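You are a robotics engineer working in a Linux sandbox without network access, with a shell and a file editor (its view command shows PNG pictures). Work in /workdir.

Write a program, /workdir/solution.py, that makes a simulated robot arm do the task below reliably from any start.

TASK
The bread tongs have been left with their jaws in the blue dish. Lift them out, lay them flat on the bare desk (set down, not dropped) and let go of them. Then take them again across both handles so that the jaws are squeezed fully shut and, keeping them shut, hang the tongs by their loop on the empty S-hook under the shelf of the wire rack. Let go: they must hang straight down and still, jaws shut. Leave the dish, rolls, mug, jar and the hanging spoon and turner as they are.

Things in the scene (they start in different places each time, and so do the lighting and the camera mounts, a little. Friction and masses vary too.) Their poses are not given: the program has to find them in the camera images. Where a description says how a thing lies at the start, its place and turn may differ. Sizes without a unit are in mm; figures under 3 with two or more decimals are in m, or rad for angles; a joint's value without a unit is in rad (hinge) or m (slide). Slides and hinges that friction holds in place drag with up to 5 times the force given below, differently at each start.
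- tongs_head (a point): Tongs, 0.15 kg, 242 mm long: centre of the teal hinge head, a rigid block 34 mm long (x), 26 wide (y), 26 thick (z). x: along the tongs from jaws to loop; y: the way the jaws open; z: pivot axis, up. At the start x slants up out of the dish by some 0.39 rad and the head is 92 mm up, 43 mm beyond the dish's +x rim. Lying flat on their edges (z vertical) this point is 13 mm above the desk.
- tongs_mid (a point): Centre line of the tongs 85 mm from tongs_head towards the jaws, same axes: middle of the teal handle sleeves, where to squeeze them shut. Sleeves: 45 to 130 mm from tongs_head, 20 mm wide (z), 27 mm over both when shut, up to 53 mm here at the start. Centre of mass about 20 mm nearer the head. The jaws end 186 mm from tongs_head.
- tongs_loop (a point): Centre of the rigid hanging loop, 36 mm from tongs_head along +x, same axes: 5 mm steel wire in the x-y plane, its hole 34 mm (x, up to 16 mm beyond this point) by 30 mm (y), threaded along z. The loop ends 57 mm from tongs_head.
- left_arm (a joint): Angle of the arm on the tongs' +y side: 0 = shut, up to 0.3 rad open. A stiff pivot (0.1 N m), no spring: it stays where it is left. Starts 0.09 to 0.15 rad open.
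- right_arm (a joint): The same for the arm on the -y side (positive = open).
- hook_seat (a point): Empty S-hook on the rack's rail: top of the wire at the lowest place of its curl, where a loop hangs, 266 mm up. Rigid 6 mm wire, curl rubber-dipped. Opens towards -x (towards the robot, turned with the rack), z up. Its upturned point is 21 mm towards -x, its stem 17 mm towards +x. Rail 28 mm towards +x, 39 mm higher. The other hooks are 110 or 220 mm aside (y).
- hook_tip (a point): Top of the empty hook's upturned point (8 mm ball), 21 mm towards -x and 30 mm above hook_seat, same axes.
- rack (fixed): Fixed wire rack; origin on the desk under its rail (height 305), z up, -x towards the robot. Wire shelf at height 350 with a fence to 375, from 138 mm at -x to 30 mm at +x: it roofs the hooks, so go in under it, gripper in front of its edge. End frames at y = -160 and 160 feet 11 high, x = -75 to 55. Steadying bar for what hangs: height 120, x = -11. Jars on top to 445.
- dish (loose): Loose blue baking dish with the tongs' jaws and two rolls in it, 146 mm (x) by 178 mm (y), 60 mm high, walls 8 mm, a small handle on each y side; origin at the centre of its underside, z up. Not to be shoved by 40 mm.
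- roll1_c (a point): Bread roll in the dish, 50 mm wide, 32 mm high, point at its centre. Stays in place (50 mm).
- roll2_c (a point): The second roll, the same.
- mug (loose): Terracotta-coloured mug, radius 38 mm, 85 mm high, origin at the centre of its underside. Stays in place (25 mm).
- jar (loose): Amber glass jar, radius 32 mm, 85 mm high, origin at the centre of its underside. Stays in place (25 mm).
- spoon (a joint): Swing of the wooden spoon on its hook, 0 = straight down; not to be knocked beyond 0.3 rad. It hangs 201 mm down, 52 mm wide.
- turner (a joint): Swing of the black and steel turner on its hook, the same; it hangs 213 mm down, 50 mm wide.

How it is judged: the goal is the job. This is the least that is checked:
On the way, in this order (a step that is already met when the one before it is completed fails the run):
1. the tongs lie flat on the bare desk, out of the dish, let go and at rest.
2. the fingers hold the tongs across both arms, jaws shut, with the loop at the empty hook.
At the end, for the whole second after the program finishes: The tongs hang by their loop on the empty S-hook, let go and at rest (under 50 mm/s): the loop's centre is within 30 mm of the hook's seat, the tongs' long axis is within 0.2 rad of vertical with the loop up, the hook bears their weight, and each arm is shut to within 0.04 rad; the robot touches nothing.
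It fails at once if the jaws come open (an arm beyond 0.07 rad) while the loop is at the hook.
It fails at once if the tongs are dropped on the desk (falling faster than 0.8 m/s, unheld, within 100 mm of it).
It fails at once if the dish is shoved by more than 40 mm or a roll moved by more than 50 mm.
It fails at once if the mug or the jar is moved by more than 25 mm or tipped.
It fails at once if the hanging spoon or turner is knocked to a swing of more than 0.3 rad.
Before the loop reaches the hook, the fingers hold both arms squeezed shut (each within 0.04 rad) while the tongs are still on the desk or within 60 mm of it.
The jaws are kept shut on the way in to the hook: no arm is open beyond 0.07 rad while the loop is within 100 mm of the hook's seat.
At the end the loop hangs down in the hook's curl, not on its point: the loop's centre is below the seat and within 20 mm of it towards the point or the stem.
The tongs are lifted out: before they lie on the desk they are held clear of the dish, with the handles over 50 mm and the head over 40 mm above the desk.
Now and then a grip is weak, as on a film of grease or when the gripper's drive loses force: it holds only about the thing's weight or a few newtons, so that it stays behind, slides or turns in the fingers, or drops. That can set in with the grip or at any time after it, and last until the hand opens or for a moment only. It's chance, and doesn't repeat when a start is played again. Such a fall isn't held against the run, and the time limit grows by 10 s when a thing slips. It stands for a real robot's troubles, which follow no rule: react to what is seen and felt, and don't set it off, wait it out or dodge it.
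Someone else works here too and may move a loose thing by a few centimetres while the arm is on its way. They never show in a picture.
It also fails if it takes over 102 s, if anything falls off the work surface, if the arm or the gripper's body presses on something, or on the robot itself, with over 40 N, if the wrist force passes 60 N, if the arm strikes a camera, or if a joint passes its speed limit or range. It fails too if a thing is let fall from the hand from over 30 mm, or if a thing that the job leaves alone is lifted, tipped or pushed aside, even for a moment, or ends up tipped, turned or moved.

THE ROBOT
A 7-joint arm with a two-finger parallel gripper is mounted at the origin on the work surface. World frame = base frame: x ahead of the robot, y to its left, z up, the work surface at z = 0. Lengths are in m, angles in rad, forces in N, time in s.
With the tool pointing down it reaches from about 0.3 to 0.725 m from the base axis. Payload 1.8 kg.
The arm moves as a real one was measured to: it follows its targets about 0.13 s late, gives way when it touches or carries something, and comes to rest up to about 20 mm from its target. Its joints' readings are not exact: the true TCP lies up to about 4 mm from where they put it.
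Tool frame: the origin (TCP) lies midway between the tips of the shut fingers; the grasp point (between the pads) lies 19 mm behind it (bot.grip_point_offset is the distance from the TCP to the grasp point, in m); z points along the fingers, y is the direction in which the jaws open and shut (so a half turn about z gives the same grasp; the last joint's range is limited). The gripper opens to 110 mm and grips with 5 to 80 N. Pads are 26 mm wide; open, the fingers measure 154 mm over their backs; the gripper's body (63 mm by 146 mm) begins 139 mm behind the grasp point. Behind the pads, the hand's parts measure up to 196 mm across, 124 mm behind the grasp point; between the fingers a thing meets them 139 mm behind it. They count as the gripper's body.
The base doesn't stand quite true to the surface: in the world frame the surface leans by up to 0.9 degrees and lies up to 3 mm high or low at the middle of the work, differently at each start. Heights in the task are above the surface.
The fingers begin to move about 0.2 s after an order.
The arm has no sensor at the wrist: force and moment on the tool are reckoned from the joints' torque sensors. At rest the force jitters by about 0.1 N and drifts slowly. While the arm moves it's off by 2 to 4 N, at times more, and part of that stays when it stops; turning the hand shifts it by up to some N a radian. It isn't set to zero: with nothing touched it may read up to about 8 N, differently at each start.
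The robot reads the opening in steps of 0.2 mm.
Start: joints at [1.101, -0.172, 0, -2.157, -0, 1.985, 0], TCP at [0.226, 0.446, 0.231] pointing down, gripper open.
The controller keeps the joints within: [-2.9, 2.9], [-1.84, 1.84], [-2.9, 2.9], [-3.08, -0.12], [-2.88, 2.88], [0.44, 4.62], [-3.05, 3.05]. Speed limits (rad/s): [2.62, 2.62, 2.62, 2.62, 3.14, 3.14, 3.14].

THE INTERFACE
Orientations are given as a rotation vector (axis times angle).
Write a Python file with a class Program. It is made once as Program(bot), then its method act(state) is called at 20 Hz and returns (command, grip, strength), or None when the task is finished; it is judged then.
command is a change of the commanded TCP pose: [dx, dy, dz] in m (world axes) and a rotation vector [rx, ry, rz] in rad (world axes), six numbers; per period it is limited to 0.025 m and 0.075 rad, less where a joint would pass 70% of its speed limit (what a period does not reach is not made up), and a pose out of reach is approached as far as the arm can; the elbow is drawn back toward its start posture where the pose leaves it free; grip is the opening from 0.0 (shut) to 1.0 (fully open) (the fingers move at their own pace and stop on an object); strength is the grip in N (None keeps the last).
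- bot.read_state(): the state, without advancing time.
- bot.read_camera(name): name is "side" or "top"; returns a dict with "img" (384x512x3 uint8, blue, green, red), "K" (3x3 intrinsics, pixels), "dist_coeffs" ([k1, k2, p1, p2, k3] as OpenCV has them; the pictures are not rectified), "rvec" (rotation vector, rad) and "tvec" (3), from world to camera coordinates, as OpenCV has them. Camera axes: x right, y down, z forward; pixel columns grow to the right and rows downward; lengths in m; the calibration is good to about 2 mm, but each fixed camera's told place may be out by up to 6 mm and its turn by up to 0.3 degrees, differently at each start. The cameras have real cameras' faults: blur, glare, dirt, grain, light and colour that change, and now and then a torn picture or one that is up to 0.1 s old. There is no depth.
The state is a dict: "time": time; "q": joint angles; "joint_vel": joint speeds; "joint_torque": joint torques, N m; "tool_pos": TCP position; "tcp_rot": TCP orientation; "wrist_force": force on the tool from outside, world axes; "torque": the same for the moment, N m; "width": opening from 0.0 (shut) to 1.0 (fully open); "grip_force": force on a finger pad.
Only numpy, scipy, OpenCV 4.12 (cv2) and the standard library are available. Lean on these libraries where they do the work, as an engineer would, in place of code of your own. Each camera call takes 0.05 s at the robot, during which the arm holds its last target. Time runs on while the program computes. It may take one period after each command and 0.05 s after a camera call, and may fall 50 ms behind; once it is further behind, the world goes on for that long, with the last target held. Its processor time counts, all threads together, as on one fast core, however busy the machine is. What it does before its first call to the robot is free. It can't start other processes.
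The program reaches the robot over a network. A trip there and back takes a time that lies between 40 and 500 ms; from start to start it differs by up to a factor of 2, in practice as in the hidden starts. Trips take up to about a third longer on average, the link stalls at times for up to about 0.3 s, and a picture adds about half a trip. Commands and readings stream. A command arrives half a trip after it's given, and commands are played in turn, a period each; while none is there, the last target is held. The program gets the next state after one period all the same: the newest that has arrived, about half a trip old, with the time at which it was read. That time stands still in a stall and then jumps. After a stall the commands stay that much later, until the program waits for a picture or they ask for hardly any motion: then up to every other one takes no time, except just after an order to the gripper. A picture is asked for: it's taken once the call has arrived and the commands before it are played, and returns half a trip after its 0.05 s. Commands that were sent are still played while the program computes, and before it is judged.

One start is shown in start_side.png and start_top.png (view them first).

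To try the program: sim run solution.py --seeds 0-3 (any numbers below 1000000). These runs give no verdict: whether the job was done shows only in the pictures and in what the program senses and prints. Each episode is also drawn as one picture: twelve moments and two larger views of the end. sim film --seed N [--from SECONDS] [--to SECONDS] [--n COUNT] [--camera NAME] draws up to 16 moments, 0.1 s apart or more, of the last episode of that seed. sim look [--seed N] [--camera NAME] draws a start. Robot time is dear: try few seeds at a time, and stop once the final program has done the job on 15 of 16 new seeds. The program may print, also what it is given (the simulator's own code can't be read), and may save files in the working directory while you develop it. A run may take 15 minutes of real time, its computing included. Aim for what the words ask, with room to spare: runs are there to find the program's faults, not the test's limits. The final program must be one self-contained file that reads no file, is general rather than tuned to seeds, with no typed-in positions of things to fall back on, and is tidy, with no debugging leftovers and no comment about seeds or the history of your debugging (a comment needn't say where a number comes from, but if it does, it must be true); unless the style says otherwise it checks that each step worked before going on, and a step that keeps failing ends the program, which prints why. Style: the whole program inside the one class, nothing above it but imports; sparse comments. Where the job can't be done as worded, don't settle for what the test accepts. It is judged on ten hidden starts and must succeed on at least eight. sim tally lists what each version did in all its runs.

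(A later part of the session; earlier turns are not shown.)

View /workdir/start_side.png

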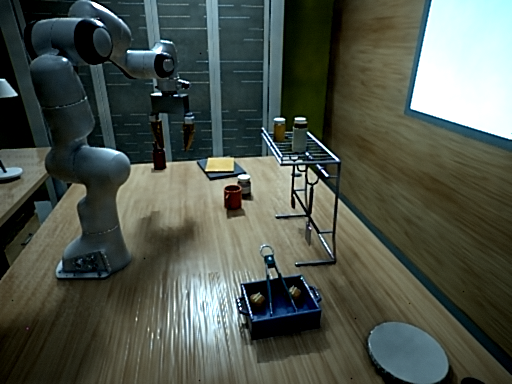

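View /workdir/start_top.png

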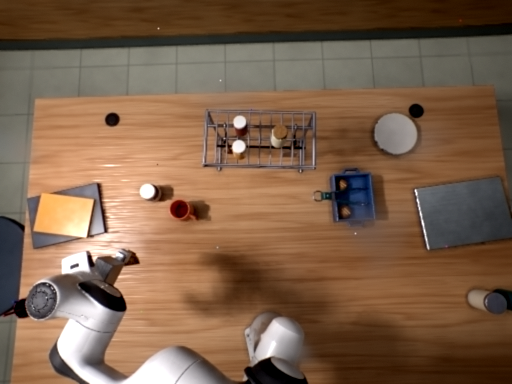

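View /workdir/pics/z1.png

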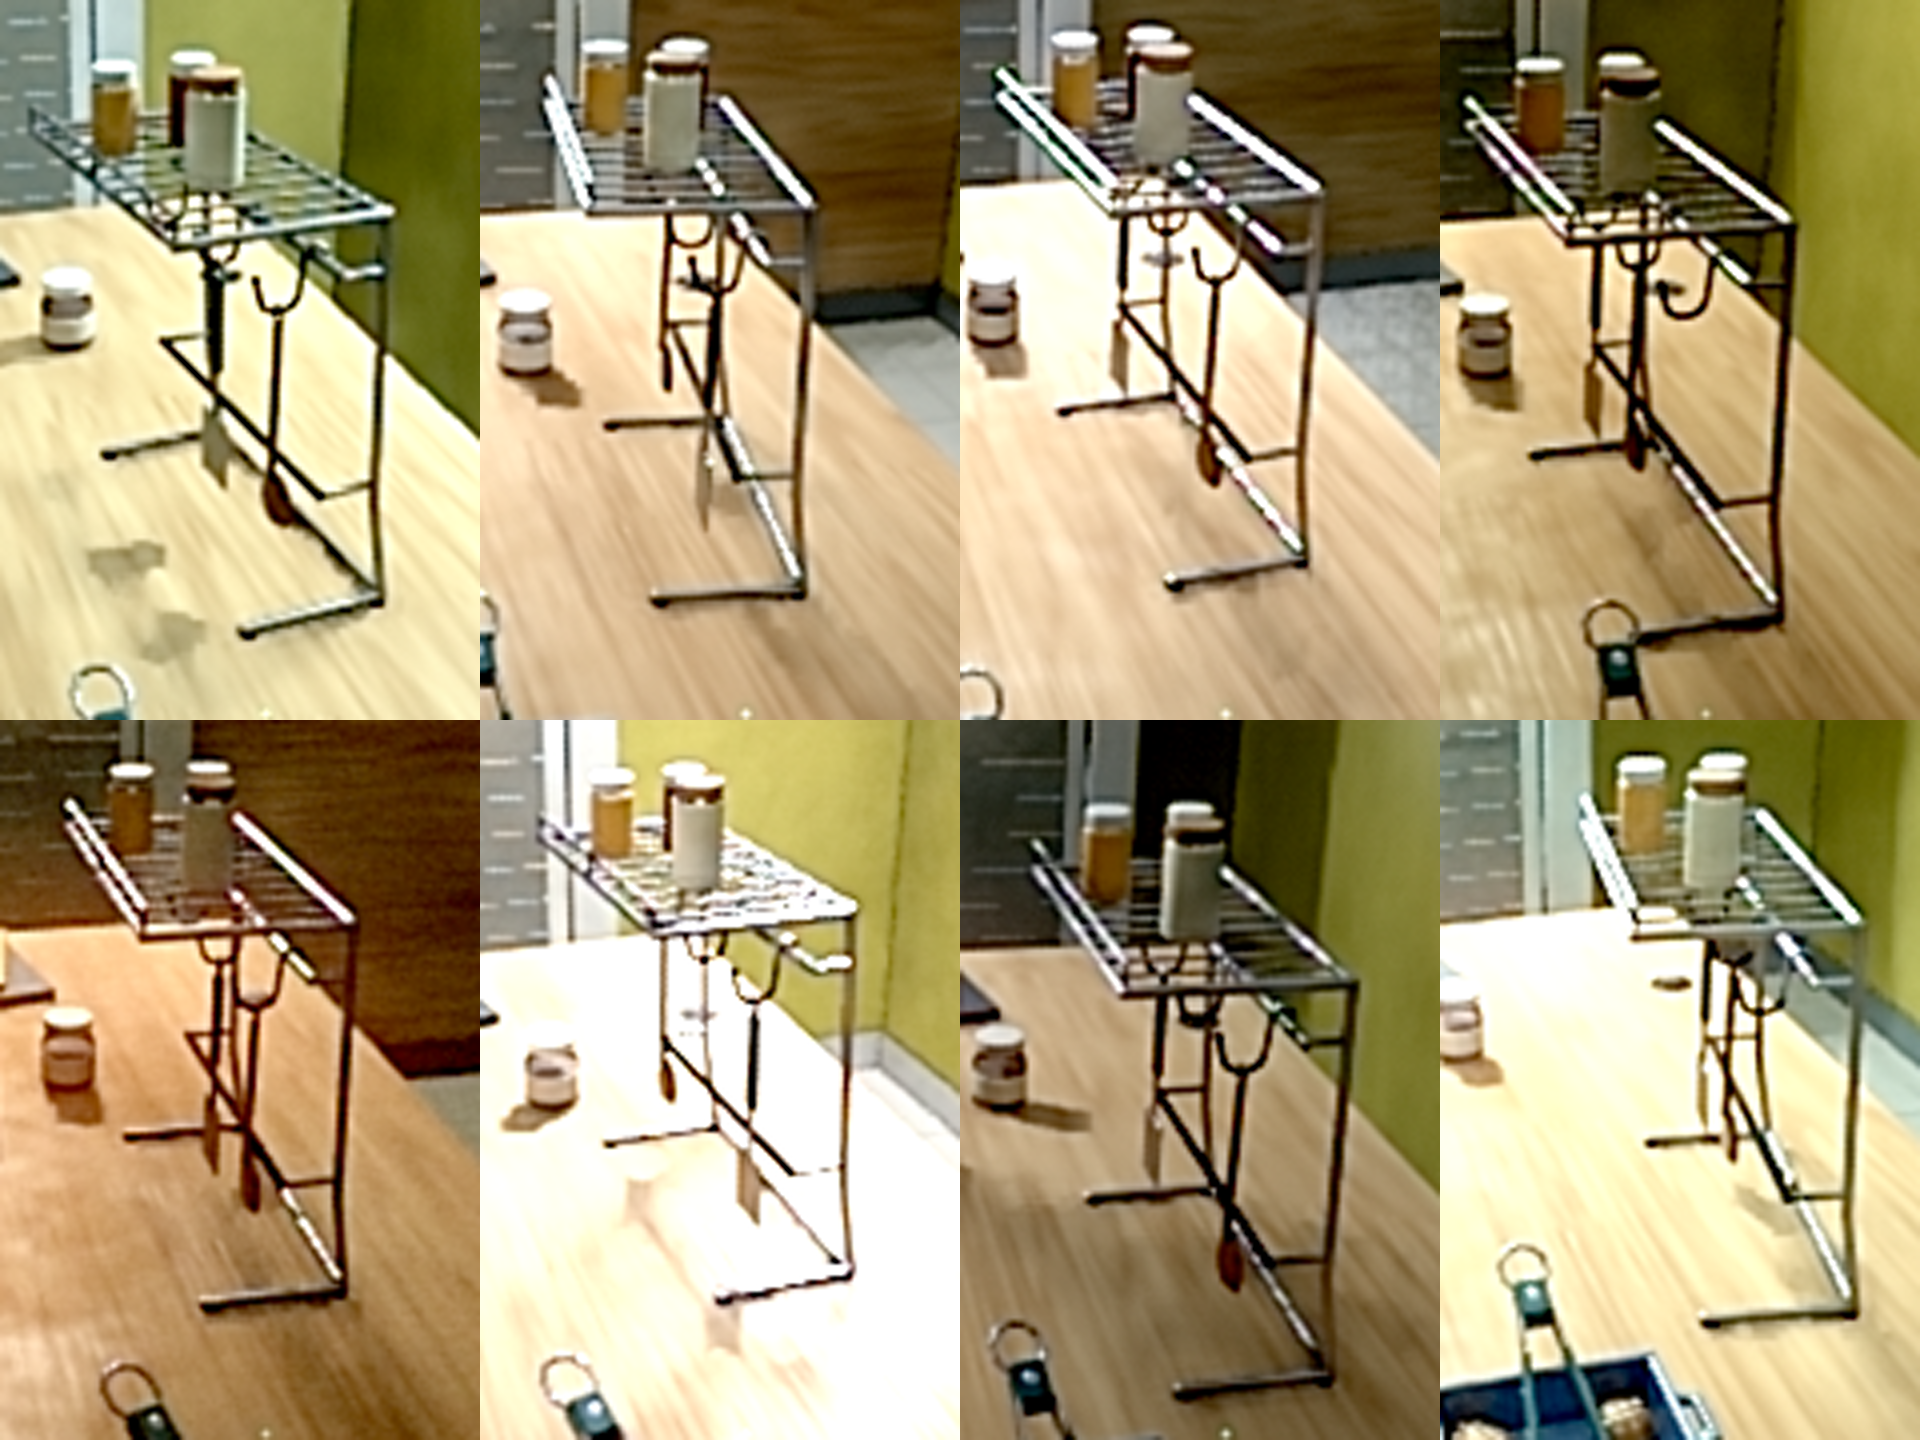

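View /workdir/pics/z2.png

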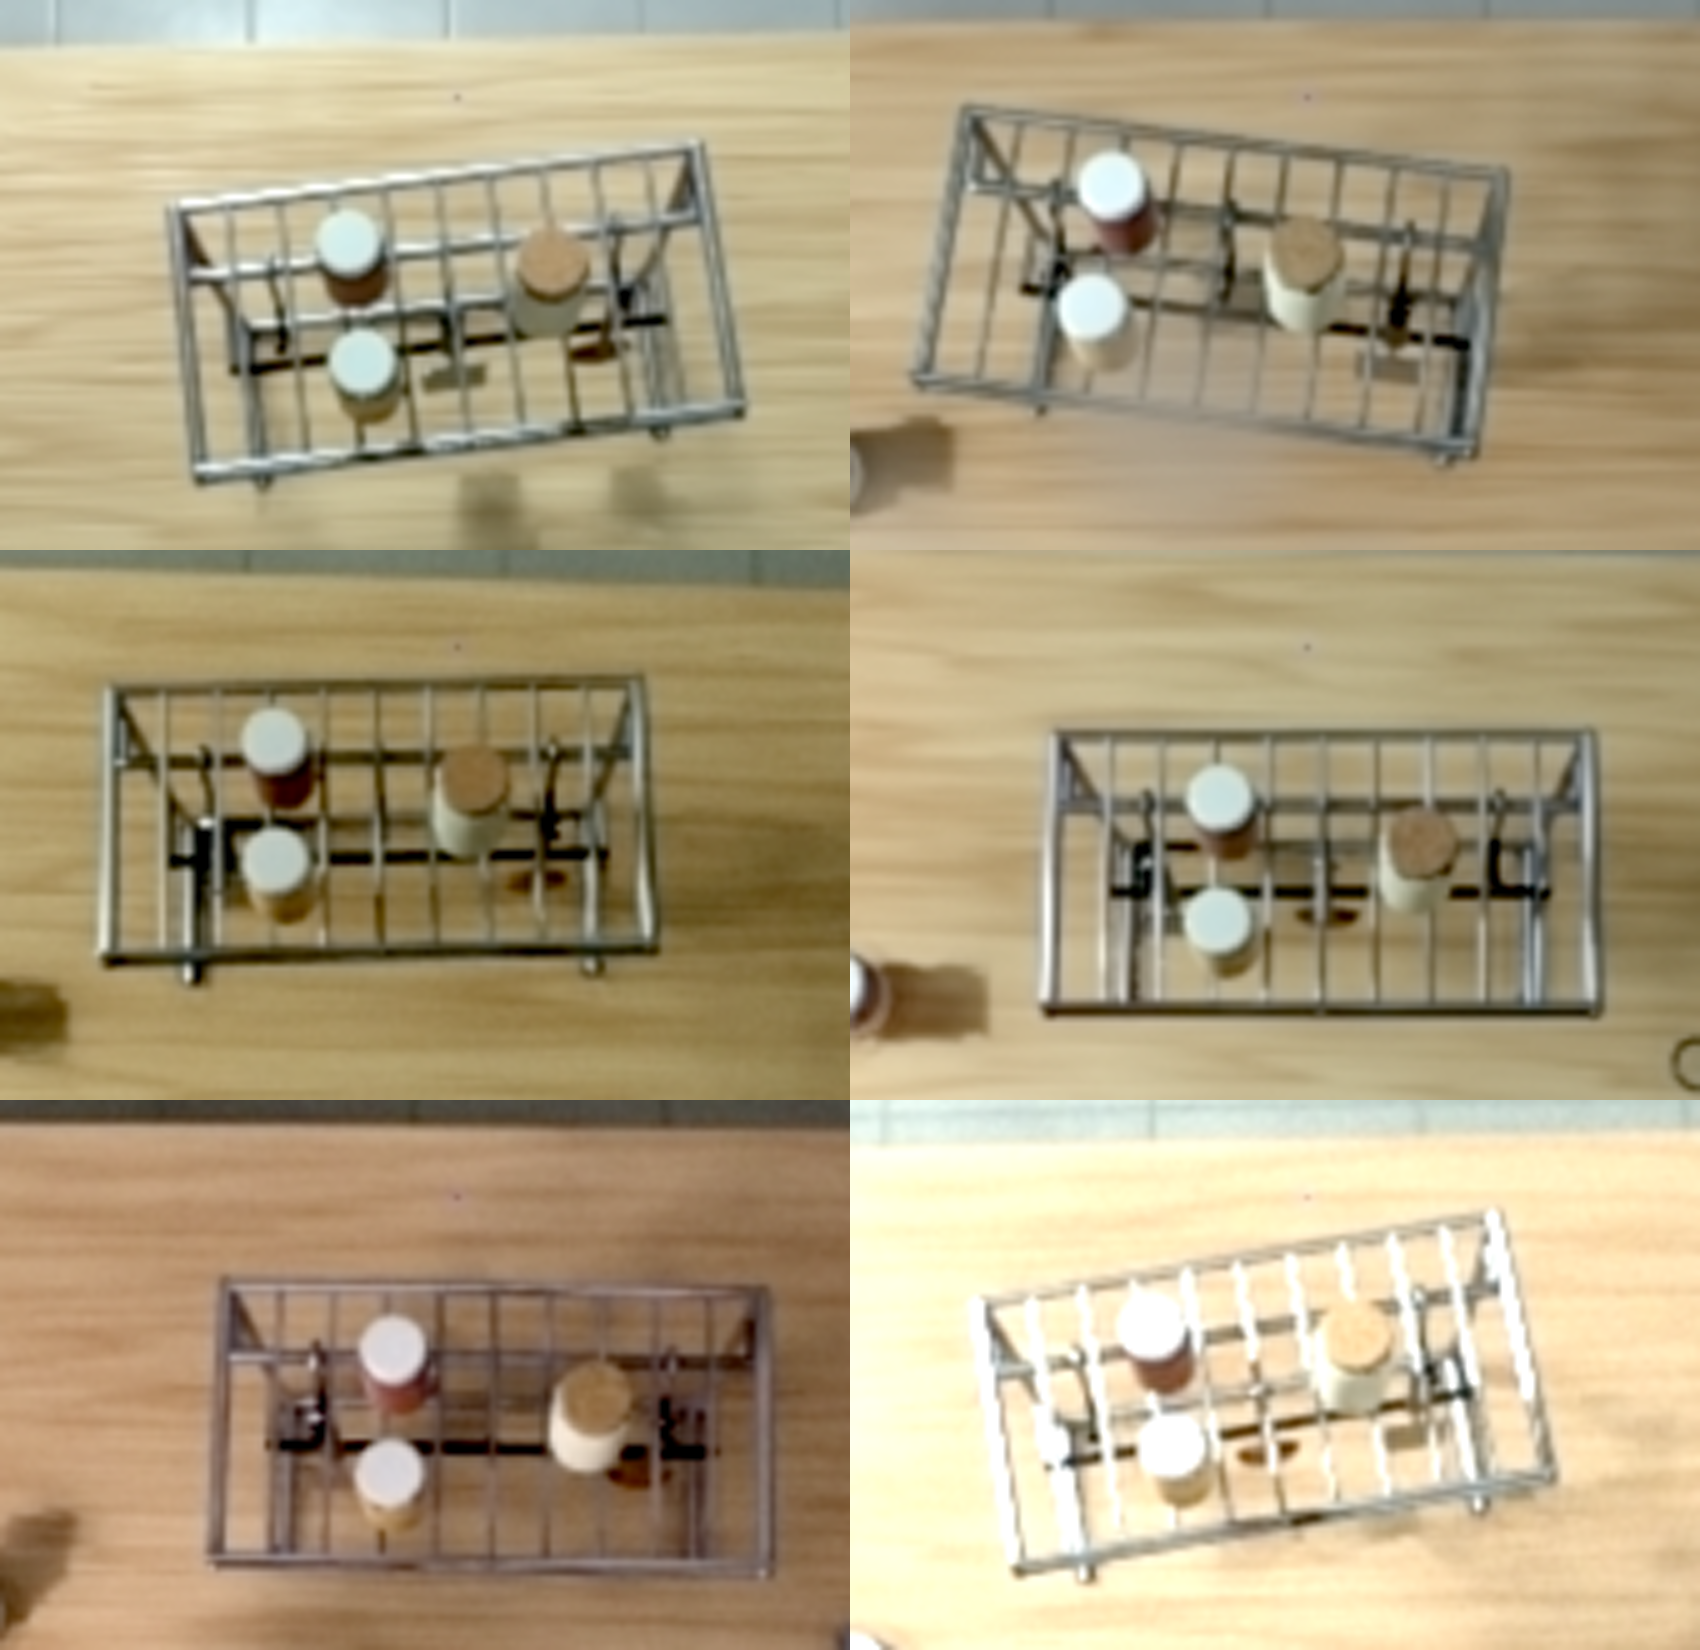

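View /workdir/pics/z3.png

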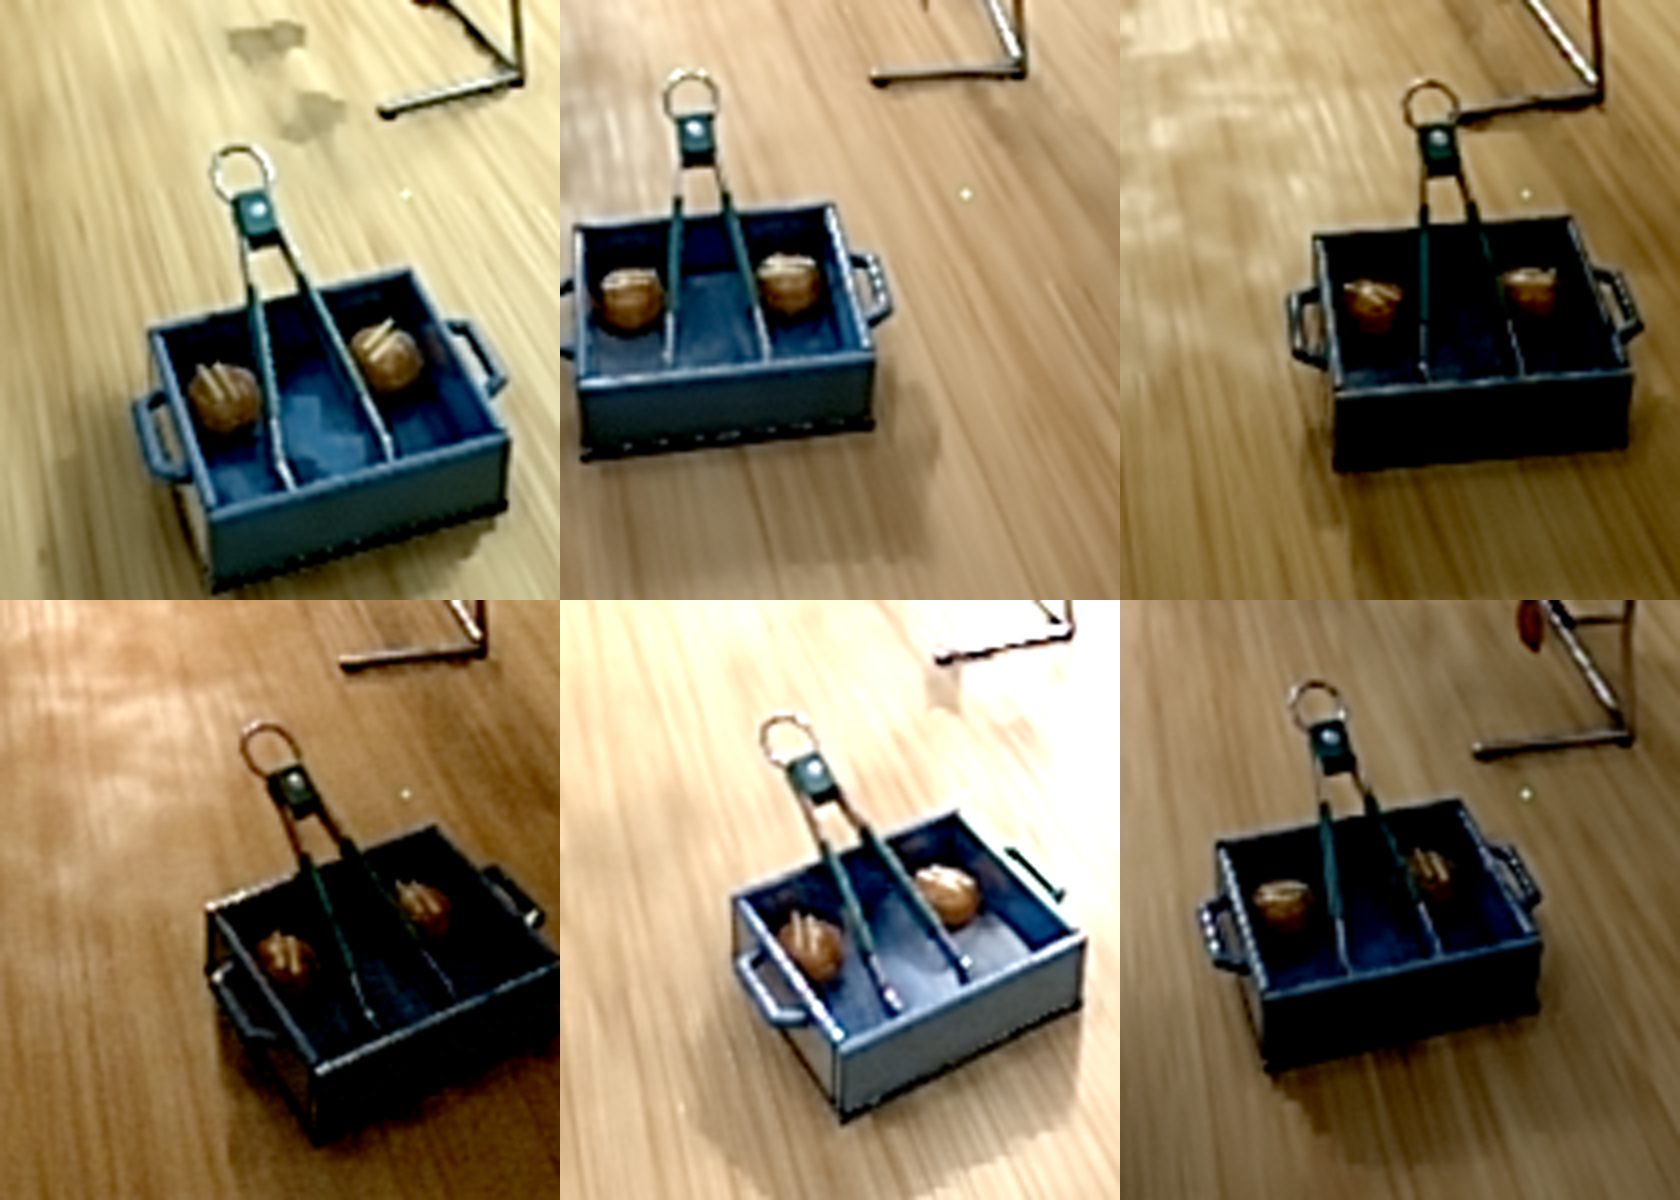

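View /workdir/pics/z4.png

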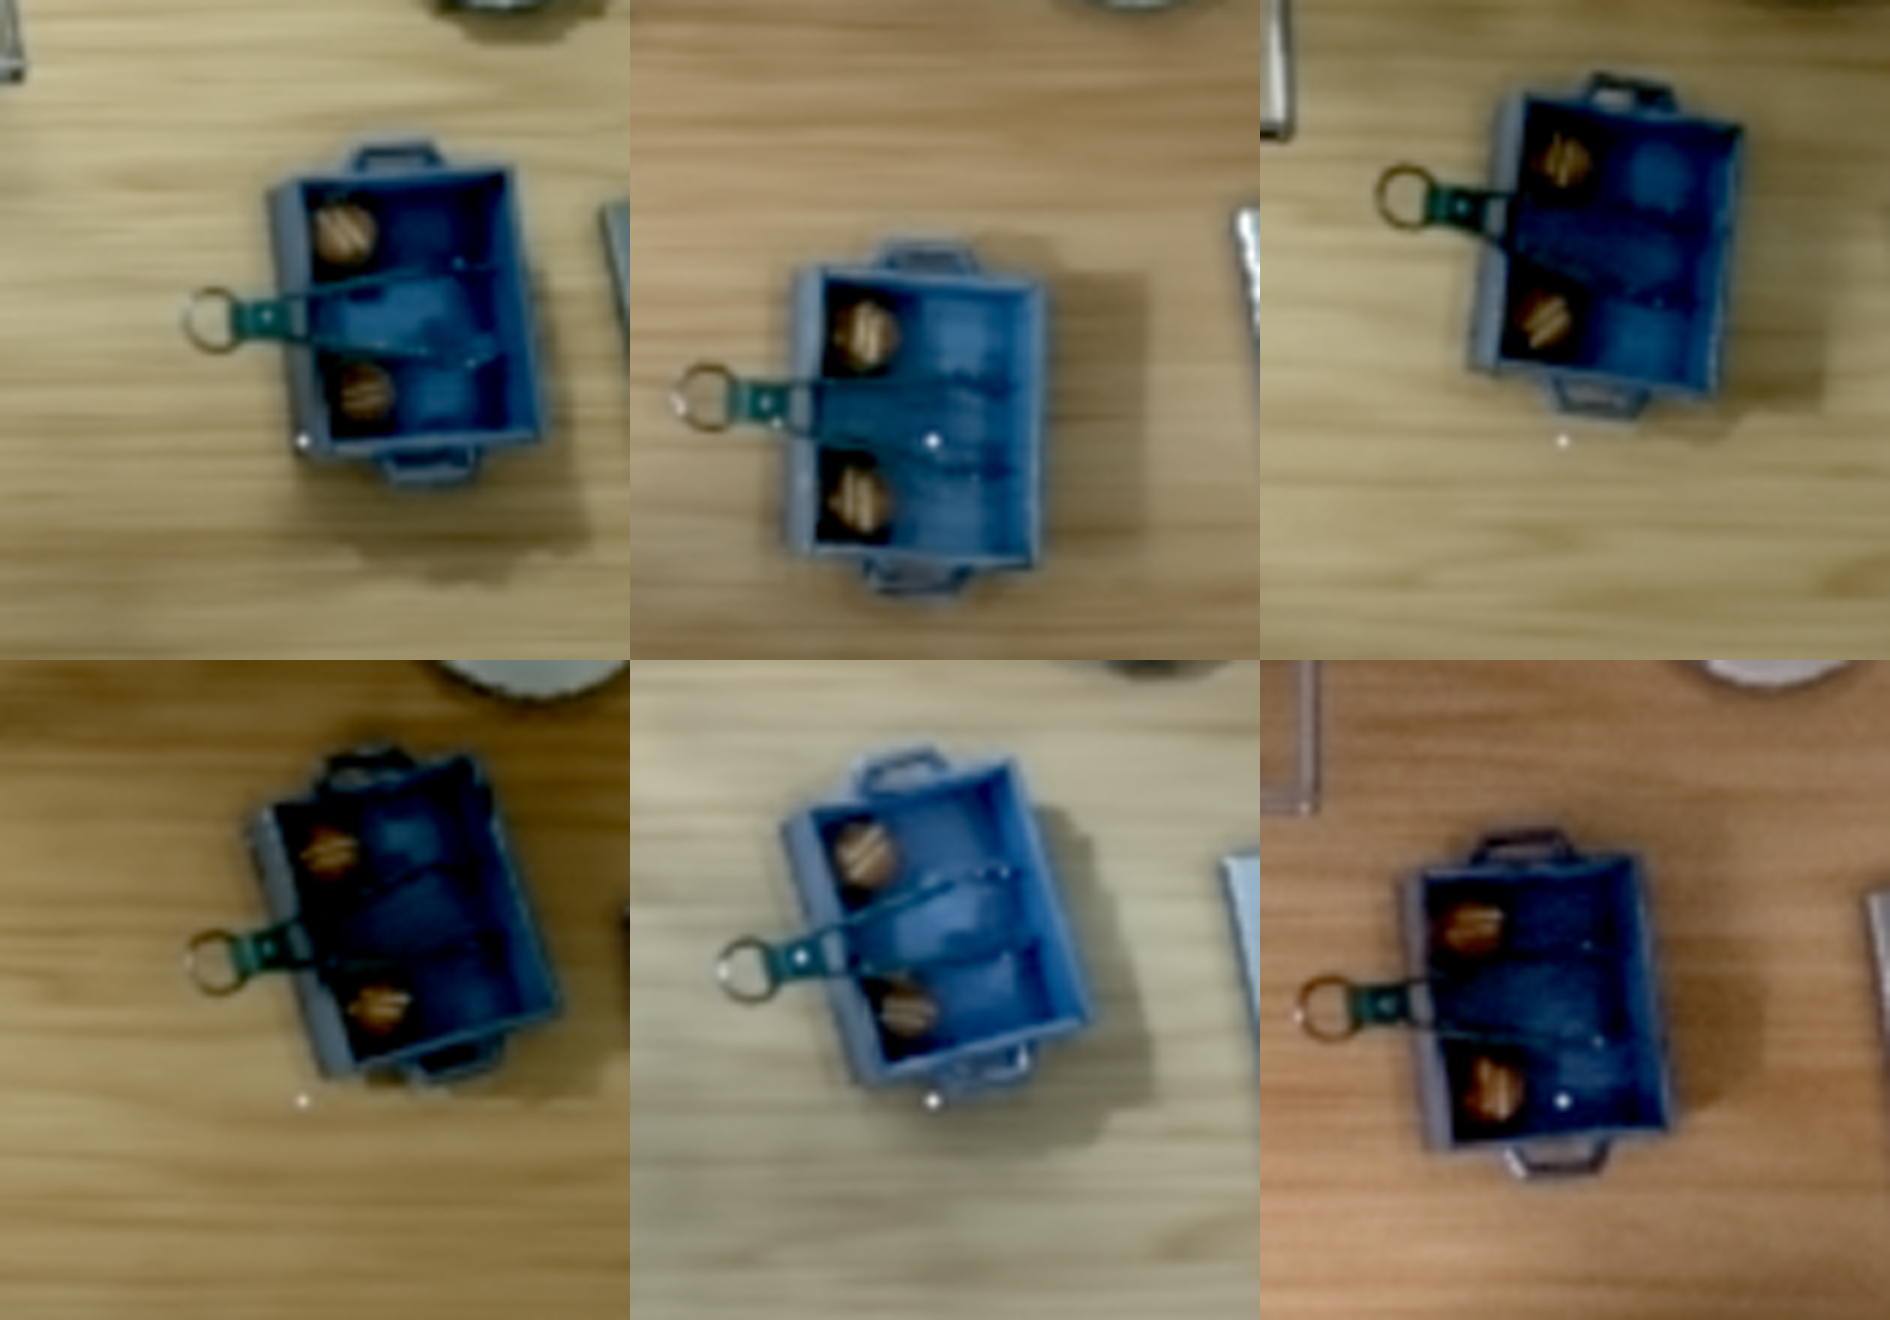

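```bash
cd /workdir; sim look --seed 0 --camera foo; cat > kin.py <<'E'
import numpy as np
from scipy.spatial.transform import Rotation as Ro
from scipy.optimize import least_squares
DH=[(0,.333,0),(0,0,-1),(0,.316,1),(.0825,0,1),(-.0825,.384,-1),(0,0,1),(.088,0,1)]
def fk(q,L=0,all=False):
    T=np.eye(4);o=[]
    for (a,d,al),t in zip(DH,q):
        al*=np.pi/2;ca,sa,c,s=np.cos(al),np.sin(al),np.cos(t),np.sin(t)
        T=T@np.array([[c,-s,0,a],[s*ca,c*ca,-sa,-sa*d],[s*sa,c*sa,ca,ca*d],[0,0,0,1]]);o.append(T[:3,3].copy())
    T[:3,3]+=T[:3,2]*L
    return o if all else T
q0=np.array([1.101,-0.1719,0,-2.1578,0,1.9852,0])
L=fk(q0)[2,3]-.2307
if __name__=='__main__':
    print(L,fk(q0,L))
    for x in (.56,.6,.64,.68):
      for z in(.145,):
        for p in (10,15,20,25,30,40):
            a=np.radians(p)
            def f(v):
                T=fk([0,v[0],0,v[1],0,v[2],0],L);return [T[0,3]-x,T[2,3]-z,T[0,2]-np.cos(a),T[2,2]+np.sin(a)]
            v=least_squares(f,[.4,-2.6,4]).x
            print(x,p,v.round(2),fk([0,v[0],0,v[1],0,v[2],0],all=True)[5].round(3))
E
python3 kin.py
cat > rk.py <<'E'
import pickle,cv2,numpy as np
from scipy.optimize import least_squares
d=pickle.load(open('data/s3.pkl','rb'))
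def tri(ut,us):
    def f(p): return np.concatenate([cv2.projectPoints(p[None],d[c][0]['rvec'],d[c][0]['tvec'],d[c][0]['K'],d[c][0]['dist_coeffs'])[0].ravel()-u for c,u in(('top',ut),('side',us))])
    r=least_squares(f,[.6,0,.3]);return (r.x*1000).round(),r.fun.round(1)
T=lambda x,y:(160+(x-850+.5)/5-.5,90+(y-550+.5)/5-.5)
S=lambda x,y:(235+(x-1440+.5)/4-.5,100+(y+.5)/4-.5)
print('post top',tri(T(1595,733),S(1790,222)))
print('front corner',tri(T(1598,1008),S(1567,238)))
print('far front',tri(T(1045,1008),S(1468,122)))
print('rail end',tri(T(1580,805),S(1748,283)))
print('bar end',tri(T(1548,892),S(1720,503)))
print('bar far',tri(T(1112,892),S(1597,345)))
E
python3 rk.py
```

```text
0.34832533994506576 [[ 4.52704577e-01  8.91660511e-01 -3.16893255e-04  2.26192343e-01]
 [ 8.91660292e-01 -4.52704687e-01 -6.24162306e-04  4.45515113e-01]
 [-6.99999943e-04  1.20659724e-16 -9.99999755e-01  2.30700085e-01]
 [ 0.00000000e+00  0.00000000e+00  0.00000000e+00  1.00000000e+00]]
0.56 10 [ 0.76 -2.79  4.95] [ 0.202 -0.     0.119]
0.56 15 [ 0.63 -2.86  4.8 ] [ 0.201 -0.     0.15 ]
0.56 20 [ 0.49 -2.91  4.62] [ 0.203 -0.     0.181]
0.56 25 [ 0.33 -2.95  4.42] [ 0.207 -0.     0.212]
0.56 30 [ 0.18 -2.98  4.21] [ 0.214 -0.     0.243]
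0.56 40 [-0.06 -2.96  3.77] [ 0.237 -0.     0.301]
0.6 10 [ 0.74 -2.69  4.83] [ 0.242 -0.     0.119]
0.6 15 [ 0.62 -2.76  4.69] [ 0.241 -0.     0.15 ]
0.6 20 [ 0.49 -2.81  4.52] [ 0.243 -0.     0.181]
0.6 25 [ 0.36 -2.85  4.33] [ 0.247 -0.     0.212]
0.6 30 [ 0.23 -2.86  4.14] [ 0.254 -0.     0.243]
0.6 40 [ 0.02 -2.83  3.73] [ 0.277 -0.     0.301]
0.64 10 [ 0.74 -2.6   4.73] [ 0.282 -0.     0.119]
0.64 15 [ 0.62 -2.66  4.59] [ 0.281 -0.     0.15 ]
0.64 20 [ 0.5  -2.7   4.43] [ 0.283 -0.     0.181]
0.64 25 [ 0.39 -2.73  4.25] [ 0.287 -0.     0.212]
0.64 30 [ 0.28 -2.74  4.07] [ 0.294 -0.     0.243]
0.64 40 [ 0.1  -2.71  3.69] [ 0.317 -0.     0.301]
0.68 10 [ 0.75 -2.49  4.63] [ 0.322 -0.     0.119]
0.68 15 [ 0.64 -2.54  4.49] [ 0.321 -0.     0.15 ]
0.68 20 [ 0.53 -2.59  4.34] [ 0.323 -0.     0.181]
0.68 25 [ 0.43 -2.61  4.18] [ 0.327 -0.     0.212]
0.68 30 [ 0.33 -2.62  4.  ] [ 0.334 -0.     0.243]
0.68 40 [ 0.18 -2.58  3.64] [ 0.357 -0.     0.301]
post top (array([ 660., -122.,  350.]), array([-0.3,  1. ,  1. , -0.3]))
front corner (array([ 492., -124.,  348.]), array([-0.2,  0.9,  0.9, -0.2]))
far front (array([488., 201., 346.]), array([-0. ,  0.2,  0.2, -0. ]))
rail end (array([ 631., -120.,  304.]), array([-0.1,  0.4,  0.4, -0.1]))
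bar end (array([ 624., -121.,  119.]), array([ 0. , -0.1, -0.1,  0. ]))
bar far (array([618., 198., 116.]), array([ 0. , -0.1, -0.1,  0. ]))
refused: cameras: side, top
```

```bash
cd /workdir; cat > v0.py <<'E'
import pickle,cv2,numpy as np,time
from scipy.spatial.transform import Rotation as Ro
def view(shots):
    s=shots[0]; img=np.mean([x['img'] for x in shots],0).astype(np.float32)
    R=cv2.Rodrigues(s['rvec'])[0]
    return dict(img=img,log=np.log(img+20),R=R,c=-R.T@s['tvec'],K=s['K'],k=s['dist_coeffs'])
def proj(v,P):
    X=((P-v['c'])@v['R'].T).astype(np.float32)
    x,y=X[...,0]/X[...,2],X[...,1]/X[...,2]; r=x*x+y*y
    g=1+r*(np.float32(v['k'][0])+r*np.float32(v['k'][1]))
    K=v['K'].astype(np.float32)
    return x*g*K[0,0]+K[0,2],y*g*K[1,1]+K[1,2]
def rack_wires(hooks=True):
    W=[]
    for s in(-160,160):
        W+=[((30,s,10),(30,s,350),4),((-75,s,6),(30,s,6),4),((-138,s,350),(30,s,350),4),((0,s,305),(30,s,305),3),((-11,s,120),(30,s,120),2)]
    for x,z,r in((30,350,4),(-138,350,3),(-138,372,3),(0,305,4),(-11,120,4),(30,6,4)): W.append(((x,-160,z),(x,160,z),r))
    for y in range(-128,129,32): W.append(((-138,y,350),(30,y,350),2))
    if hooks:
      for y in(-110,0,110):
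        p=[(-49,y,292)]+[(-28-17*np.cos(t),y,280-17*np.sin(t)) for t in np.linspace(0,np.pi,6)]+[(-11,y,305)]
        W+=[(a,b,3) for a,b in zip(p,p[1:])]
    return W
def bars(W,step):
    C,T,H=[],[],[]
    for a,b,h in W:
        a,b=np.array(a,float),np.array(b,float);l=np.linalg.norm(b-a);n=max(1,int(round(l/step)))
        for f in (np.arange(n)+.5)/n: C.append(a+f*(b-a));T.append((b-a)/l);H.append(h)
    return np.array(C)/1e3,np.array(T),np.array(H)/1e3
def probes(v,m,R,p):
    C,T,H=m
    ray=C-R.T@(v['c']-p);d=np.linalg.norm(ray,axis=1)
    n=np.cross(ray,T);n/=np.linalg.norm(n,axis=1,keepdims=True)
    off=n*(H+1.2*d/v['K'][0,0])[:,None]
    return np.stack([C,C+off,C-off])
def score(v,pr,Rs,ps):
    P=pr.reshape(-1,3)@Rs.transpose(0,2,1)+ps[:,None]
    u,w=proj(v,P)
    I=cv2.remap(v['log'],u,w,cv2.INTER_LINEAR).reshape(len(ps),3,-1,3)
    r=((I[:,0]-I[:,1])*(I[:,0]-I[:,2])).sum(-1)
    r=np.sqrt(np.maximum(r,0))
    return r/(r+.6)
def cem(vs,m,R,p,sig,n=120,it=10,rng=np.random.default_rng(0)):
    mu=np.zeros(6);S=np.diag(np.square(sig))
    pr=[probes(v,m,R,p) for v in vs]
    for i in range(it):
        X=rng.multivariate_normal(mu,S,n);X[0]=mu
        Rs=Ro.from_rotvec(X[:,3:]).as_matrix()@R
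        s=sum(score(v,q,Rs,p+X[:,:3]).mean(1) for v,q in zip(vs,pr))/len(vs)
        e=X[np.argsort(-s)[:n//8]]; D=e-mu; mu=e.mean(0);S=.25*S+.75*np.cov(e.T)
    return Ro.from_rotvec(mu[3:]).as_matrix()@R,p+mu[:3],s.max()
def plane(v,z,x0=.2,y0=-.6,nx=230,ny=400,res=.003):
    gx,gy=np.meshgrid(x0+res*np.arange(nx),y0+res*np.arange(ny))
    return cv2.remap(v['log'],*proj(v,np.dstack([gx,gy,np.full_like(gx,z)])),cv2.INTER_LINEAR)
def Rz(a): return Ro.from_rotvec([0,0,a]).as_matrix()
def coarse(v):
    g=plane(v,.35).mean(2); r=np.abs(g-cv2.medianBlur(g,5)); r=r/(r+.15); r=cv2.GaussianBlur(r,(0,0),.8)
    C=bars([w for w in rack_wires(False) if w[0][2]==350==w[1][2]],3)[0]
    best=(-1,)
    for a in np.arange(-.6,.6,.025):
        t=np.zeros((161,161),np.float32);q=np.round((C@Rz(a).T)[:,:2]/.003+80).astype(int);t[q[:,1],q[:,0]]=1
        t=cv2.GaussianBlur(t,(0,0),.8); t-=cv2.GaussianBlur(t,(0,0),3)
        _,s,_,l=cv2.minMaxLoc(cv2.filter2D(r,-1,t))
        if s>best[0]:best=(s,a,np.array([.2+.003*l[0],-.6+.003*l[1],0]))
    return best
def draw(v,W,R,p,box,s):
    im=cv2.resize((255*(v['img']/255)**.7).astype(np.uint8),None,fx=s,fy=s,interpolation=cv2.INTER_CUBIC)
    for a,b,h in W:
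        u,w=proj(v,np.array([a,b])/1e3@R.T+p)
        cv2.line(im,*[(int((u[i]+.5)*s),int((w[i]+.5)*s)) for i in(0,1)],(0,0,255),1)
    return im[box[1]*s:box[3]*s,box[0]*s:box[2]*s]
if __name__=='__main__':
    A,B=[],[];out=[]
    for i in range(14):
        d=pickle.load(open(f'data/s{i}.pkl','rb'));T,S=view(d['top']),view(d['side'])
        t0=time.time();s,a,p=coarse(T);m=bars(rack_wires(),14)
        R,p,s1=cem([T],m,Rz(a),p,[.003,.003,.003,.005,.005,.01])
        R2,p2,s2=cem([S],m,R,p,[.006,.004,.006,.005,.005,.005],n=200)
        print(i,round(s,1),(p*1e3).round(1),Ro.from_matrix(R).as_rotvec().round(3),round(s1,3),(1e3*(p2-p)).round(1),Ro.from_matrix(R2).as_rotvec().round(3),round(s2,3),round(time.time()-t0,2))
        out.append((T,S,R,p,R2,p2))
        if i in(0,1,3,6):A.append(draw(T,rack_wires(),R,p,(160,100,330,200),5));B.append(draw(S,rack_wires(),R2,p2,(235,100,355,280),6)[:,:])
    pickle.dump(out,open('rackfit.pkl','wb'))
    cv2.imwrite('pics/a.png',np.vstack([np.hstack(A[:2]),np.hstack(A[2:])]));cv2.imwrite('pics/b.png',np.hstack(B[:3]))
E
python3 v0.py
```

View /workdir/pics/a.png

View /workdir/pics/b.png

```text
0 45.2 [656.   44.6 -12.1] [ 0.003 -0.002  0.108] 0.365 [ 7.8 -8.5  0.4] [-0.001  0.007  0.11 ] 0.436 0.5
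1 40.5 [673.6  61.3   3.2] [-0.014 -0.006 -0.144] 0.332 [-0.1  2.5 -4.8] [-0.003 -0.017 -0.136] 0.422 0.47
2 63.9 [683.1  79.5 -10. ] [0.004 0.01  0.04 ] 0.418 [2.2 8.4 6. ] [0.003 0.002 0.034] 0.477 0.46
3 71.5 [630.6  34.8  -1. ] [-0.016 -0.01   0.019] 0.388 [-1.1 -7.2  1.2] [-0.016 -0.009  0.011] 0.524 0.48
4 58.9 [661.3  98.1 -14.5] [-0.005 -0.006 -0.015] 0.411 [ 7.4 -0.4 12.4] [-0.006 -0.015 -0.007] 0.493 0.42
5 57.1 [691.  121.1  -5.9] [-0.01   0.015  0.034] 0.374 [10.6  8.7 -2.2] [-0.011  0.001  0.034] 0.382 0.42
6 36.4 [652.   -4.3  -2.3] [-0.012  0.007 -0.009] 0.292 [7.4 8.6 0.8] [-0.002  0.003 -0.017] 0.48 0.42
7 48.3 [707.4  20.1  -2.7] [ 0.005  0.003 -0.169] 0.429 [-2.6  5.   4.3] [ 0.013 -0.007 -0.157] 0.413 0.43
8 53.5 [692.4  93.9  -8.7] [-0.007 -0.007  0.119] 0.368 [ 9.3 -0.9  1.4] [ 0.    -0.009  0.12 ] 0.466 0.45
9 32.7 [ 6.779e+02  6.490e+01 -5.000e-01] [-0.002  0.001  0.156] 0.324 [-6.7  0.3 -8.1] [-0.007 -0.001  0.154] 0.466 0.46
10 58.2 [691.   58.5  -7.3] [ 0.    -0.002 -0.107] 0.393 [-9.3  5.4 10.8] [ 0.003  0.018 -0.103] 0.476 0.45
11 65.2 [699.6  50.7   4.9] [ 0.003 -0.005 -0.092] 0.399 [ 4.1  0.8 -2.8] [ 0.005 -0.014 -0.092] 0.492 0.44
12 43.9 [687.2 -13.9  -5.8] [-0.     0.012 -0.294] 0.299 [ 3.2 -9.6 11.9] [ 0.004  0.009 -0.284] 0.417 0.44
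13 48.2 [655.9  57.6   6.2] [-0.004 -0.012 -0.037] 0.319 [-4.  -3.6 -4.4] [-0.009 -0.024 -0.026] 0.473 0.42
```

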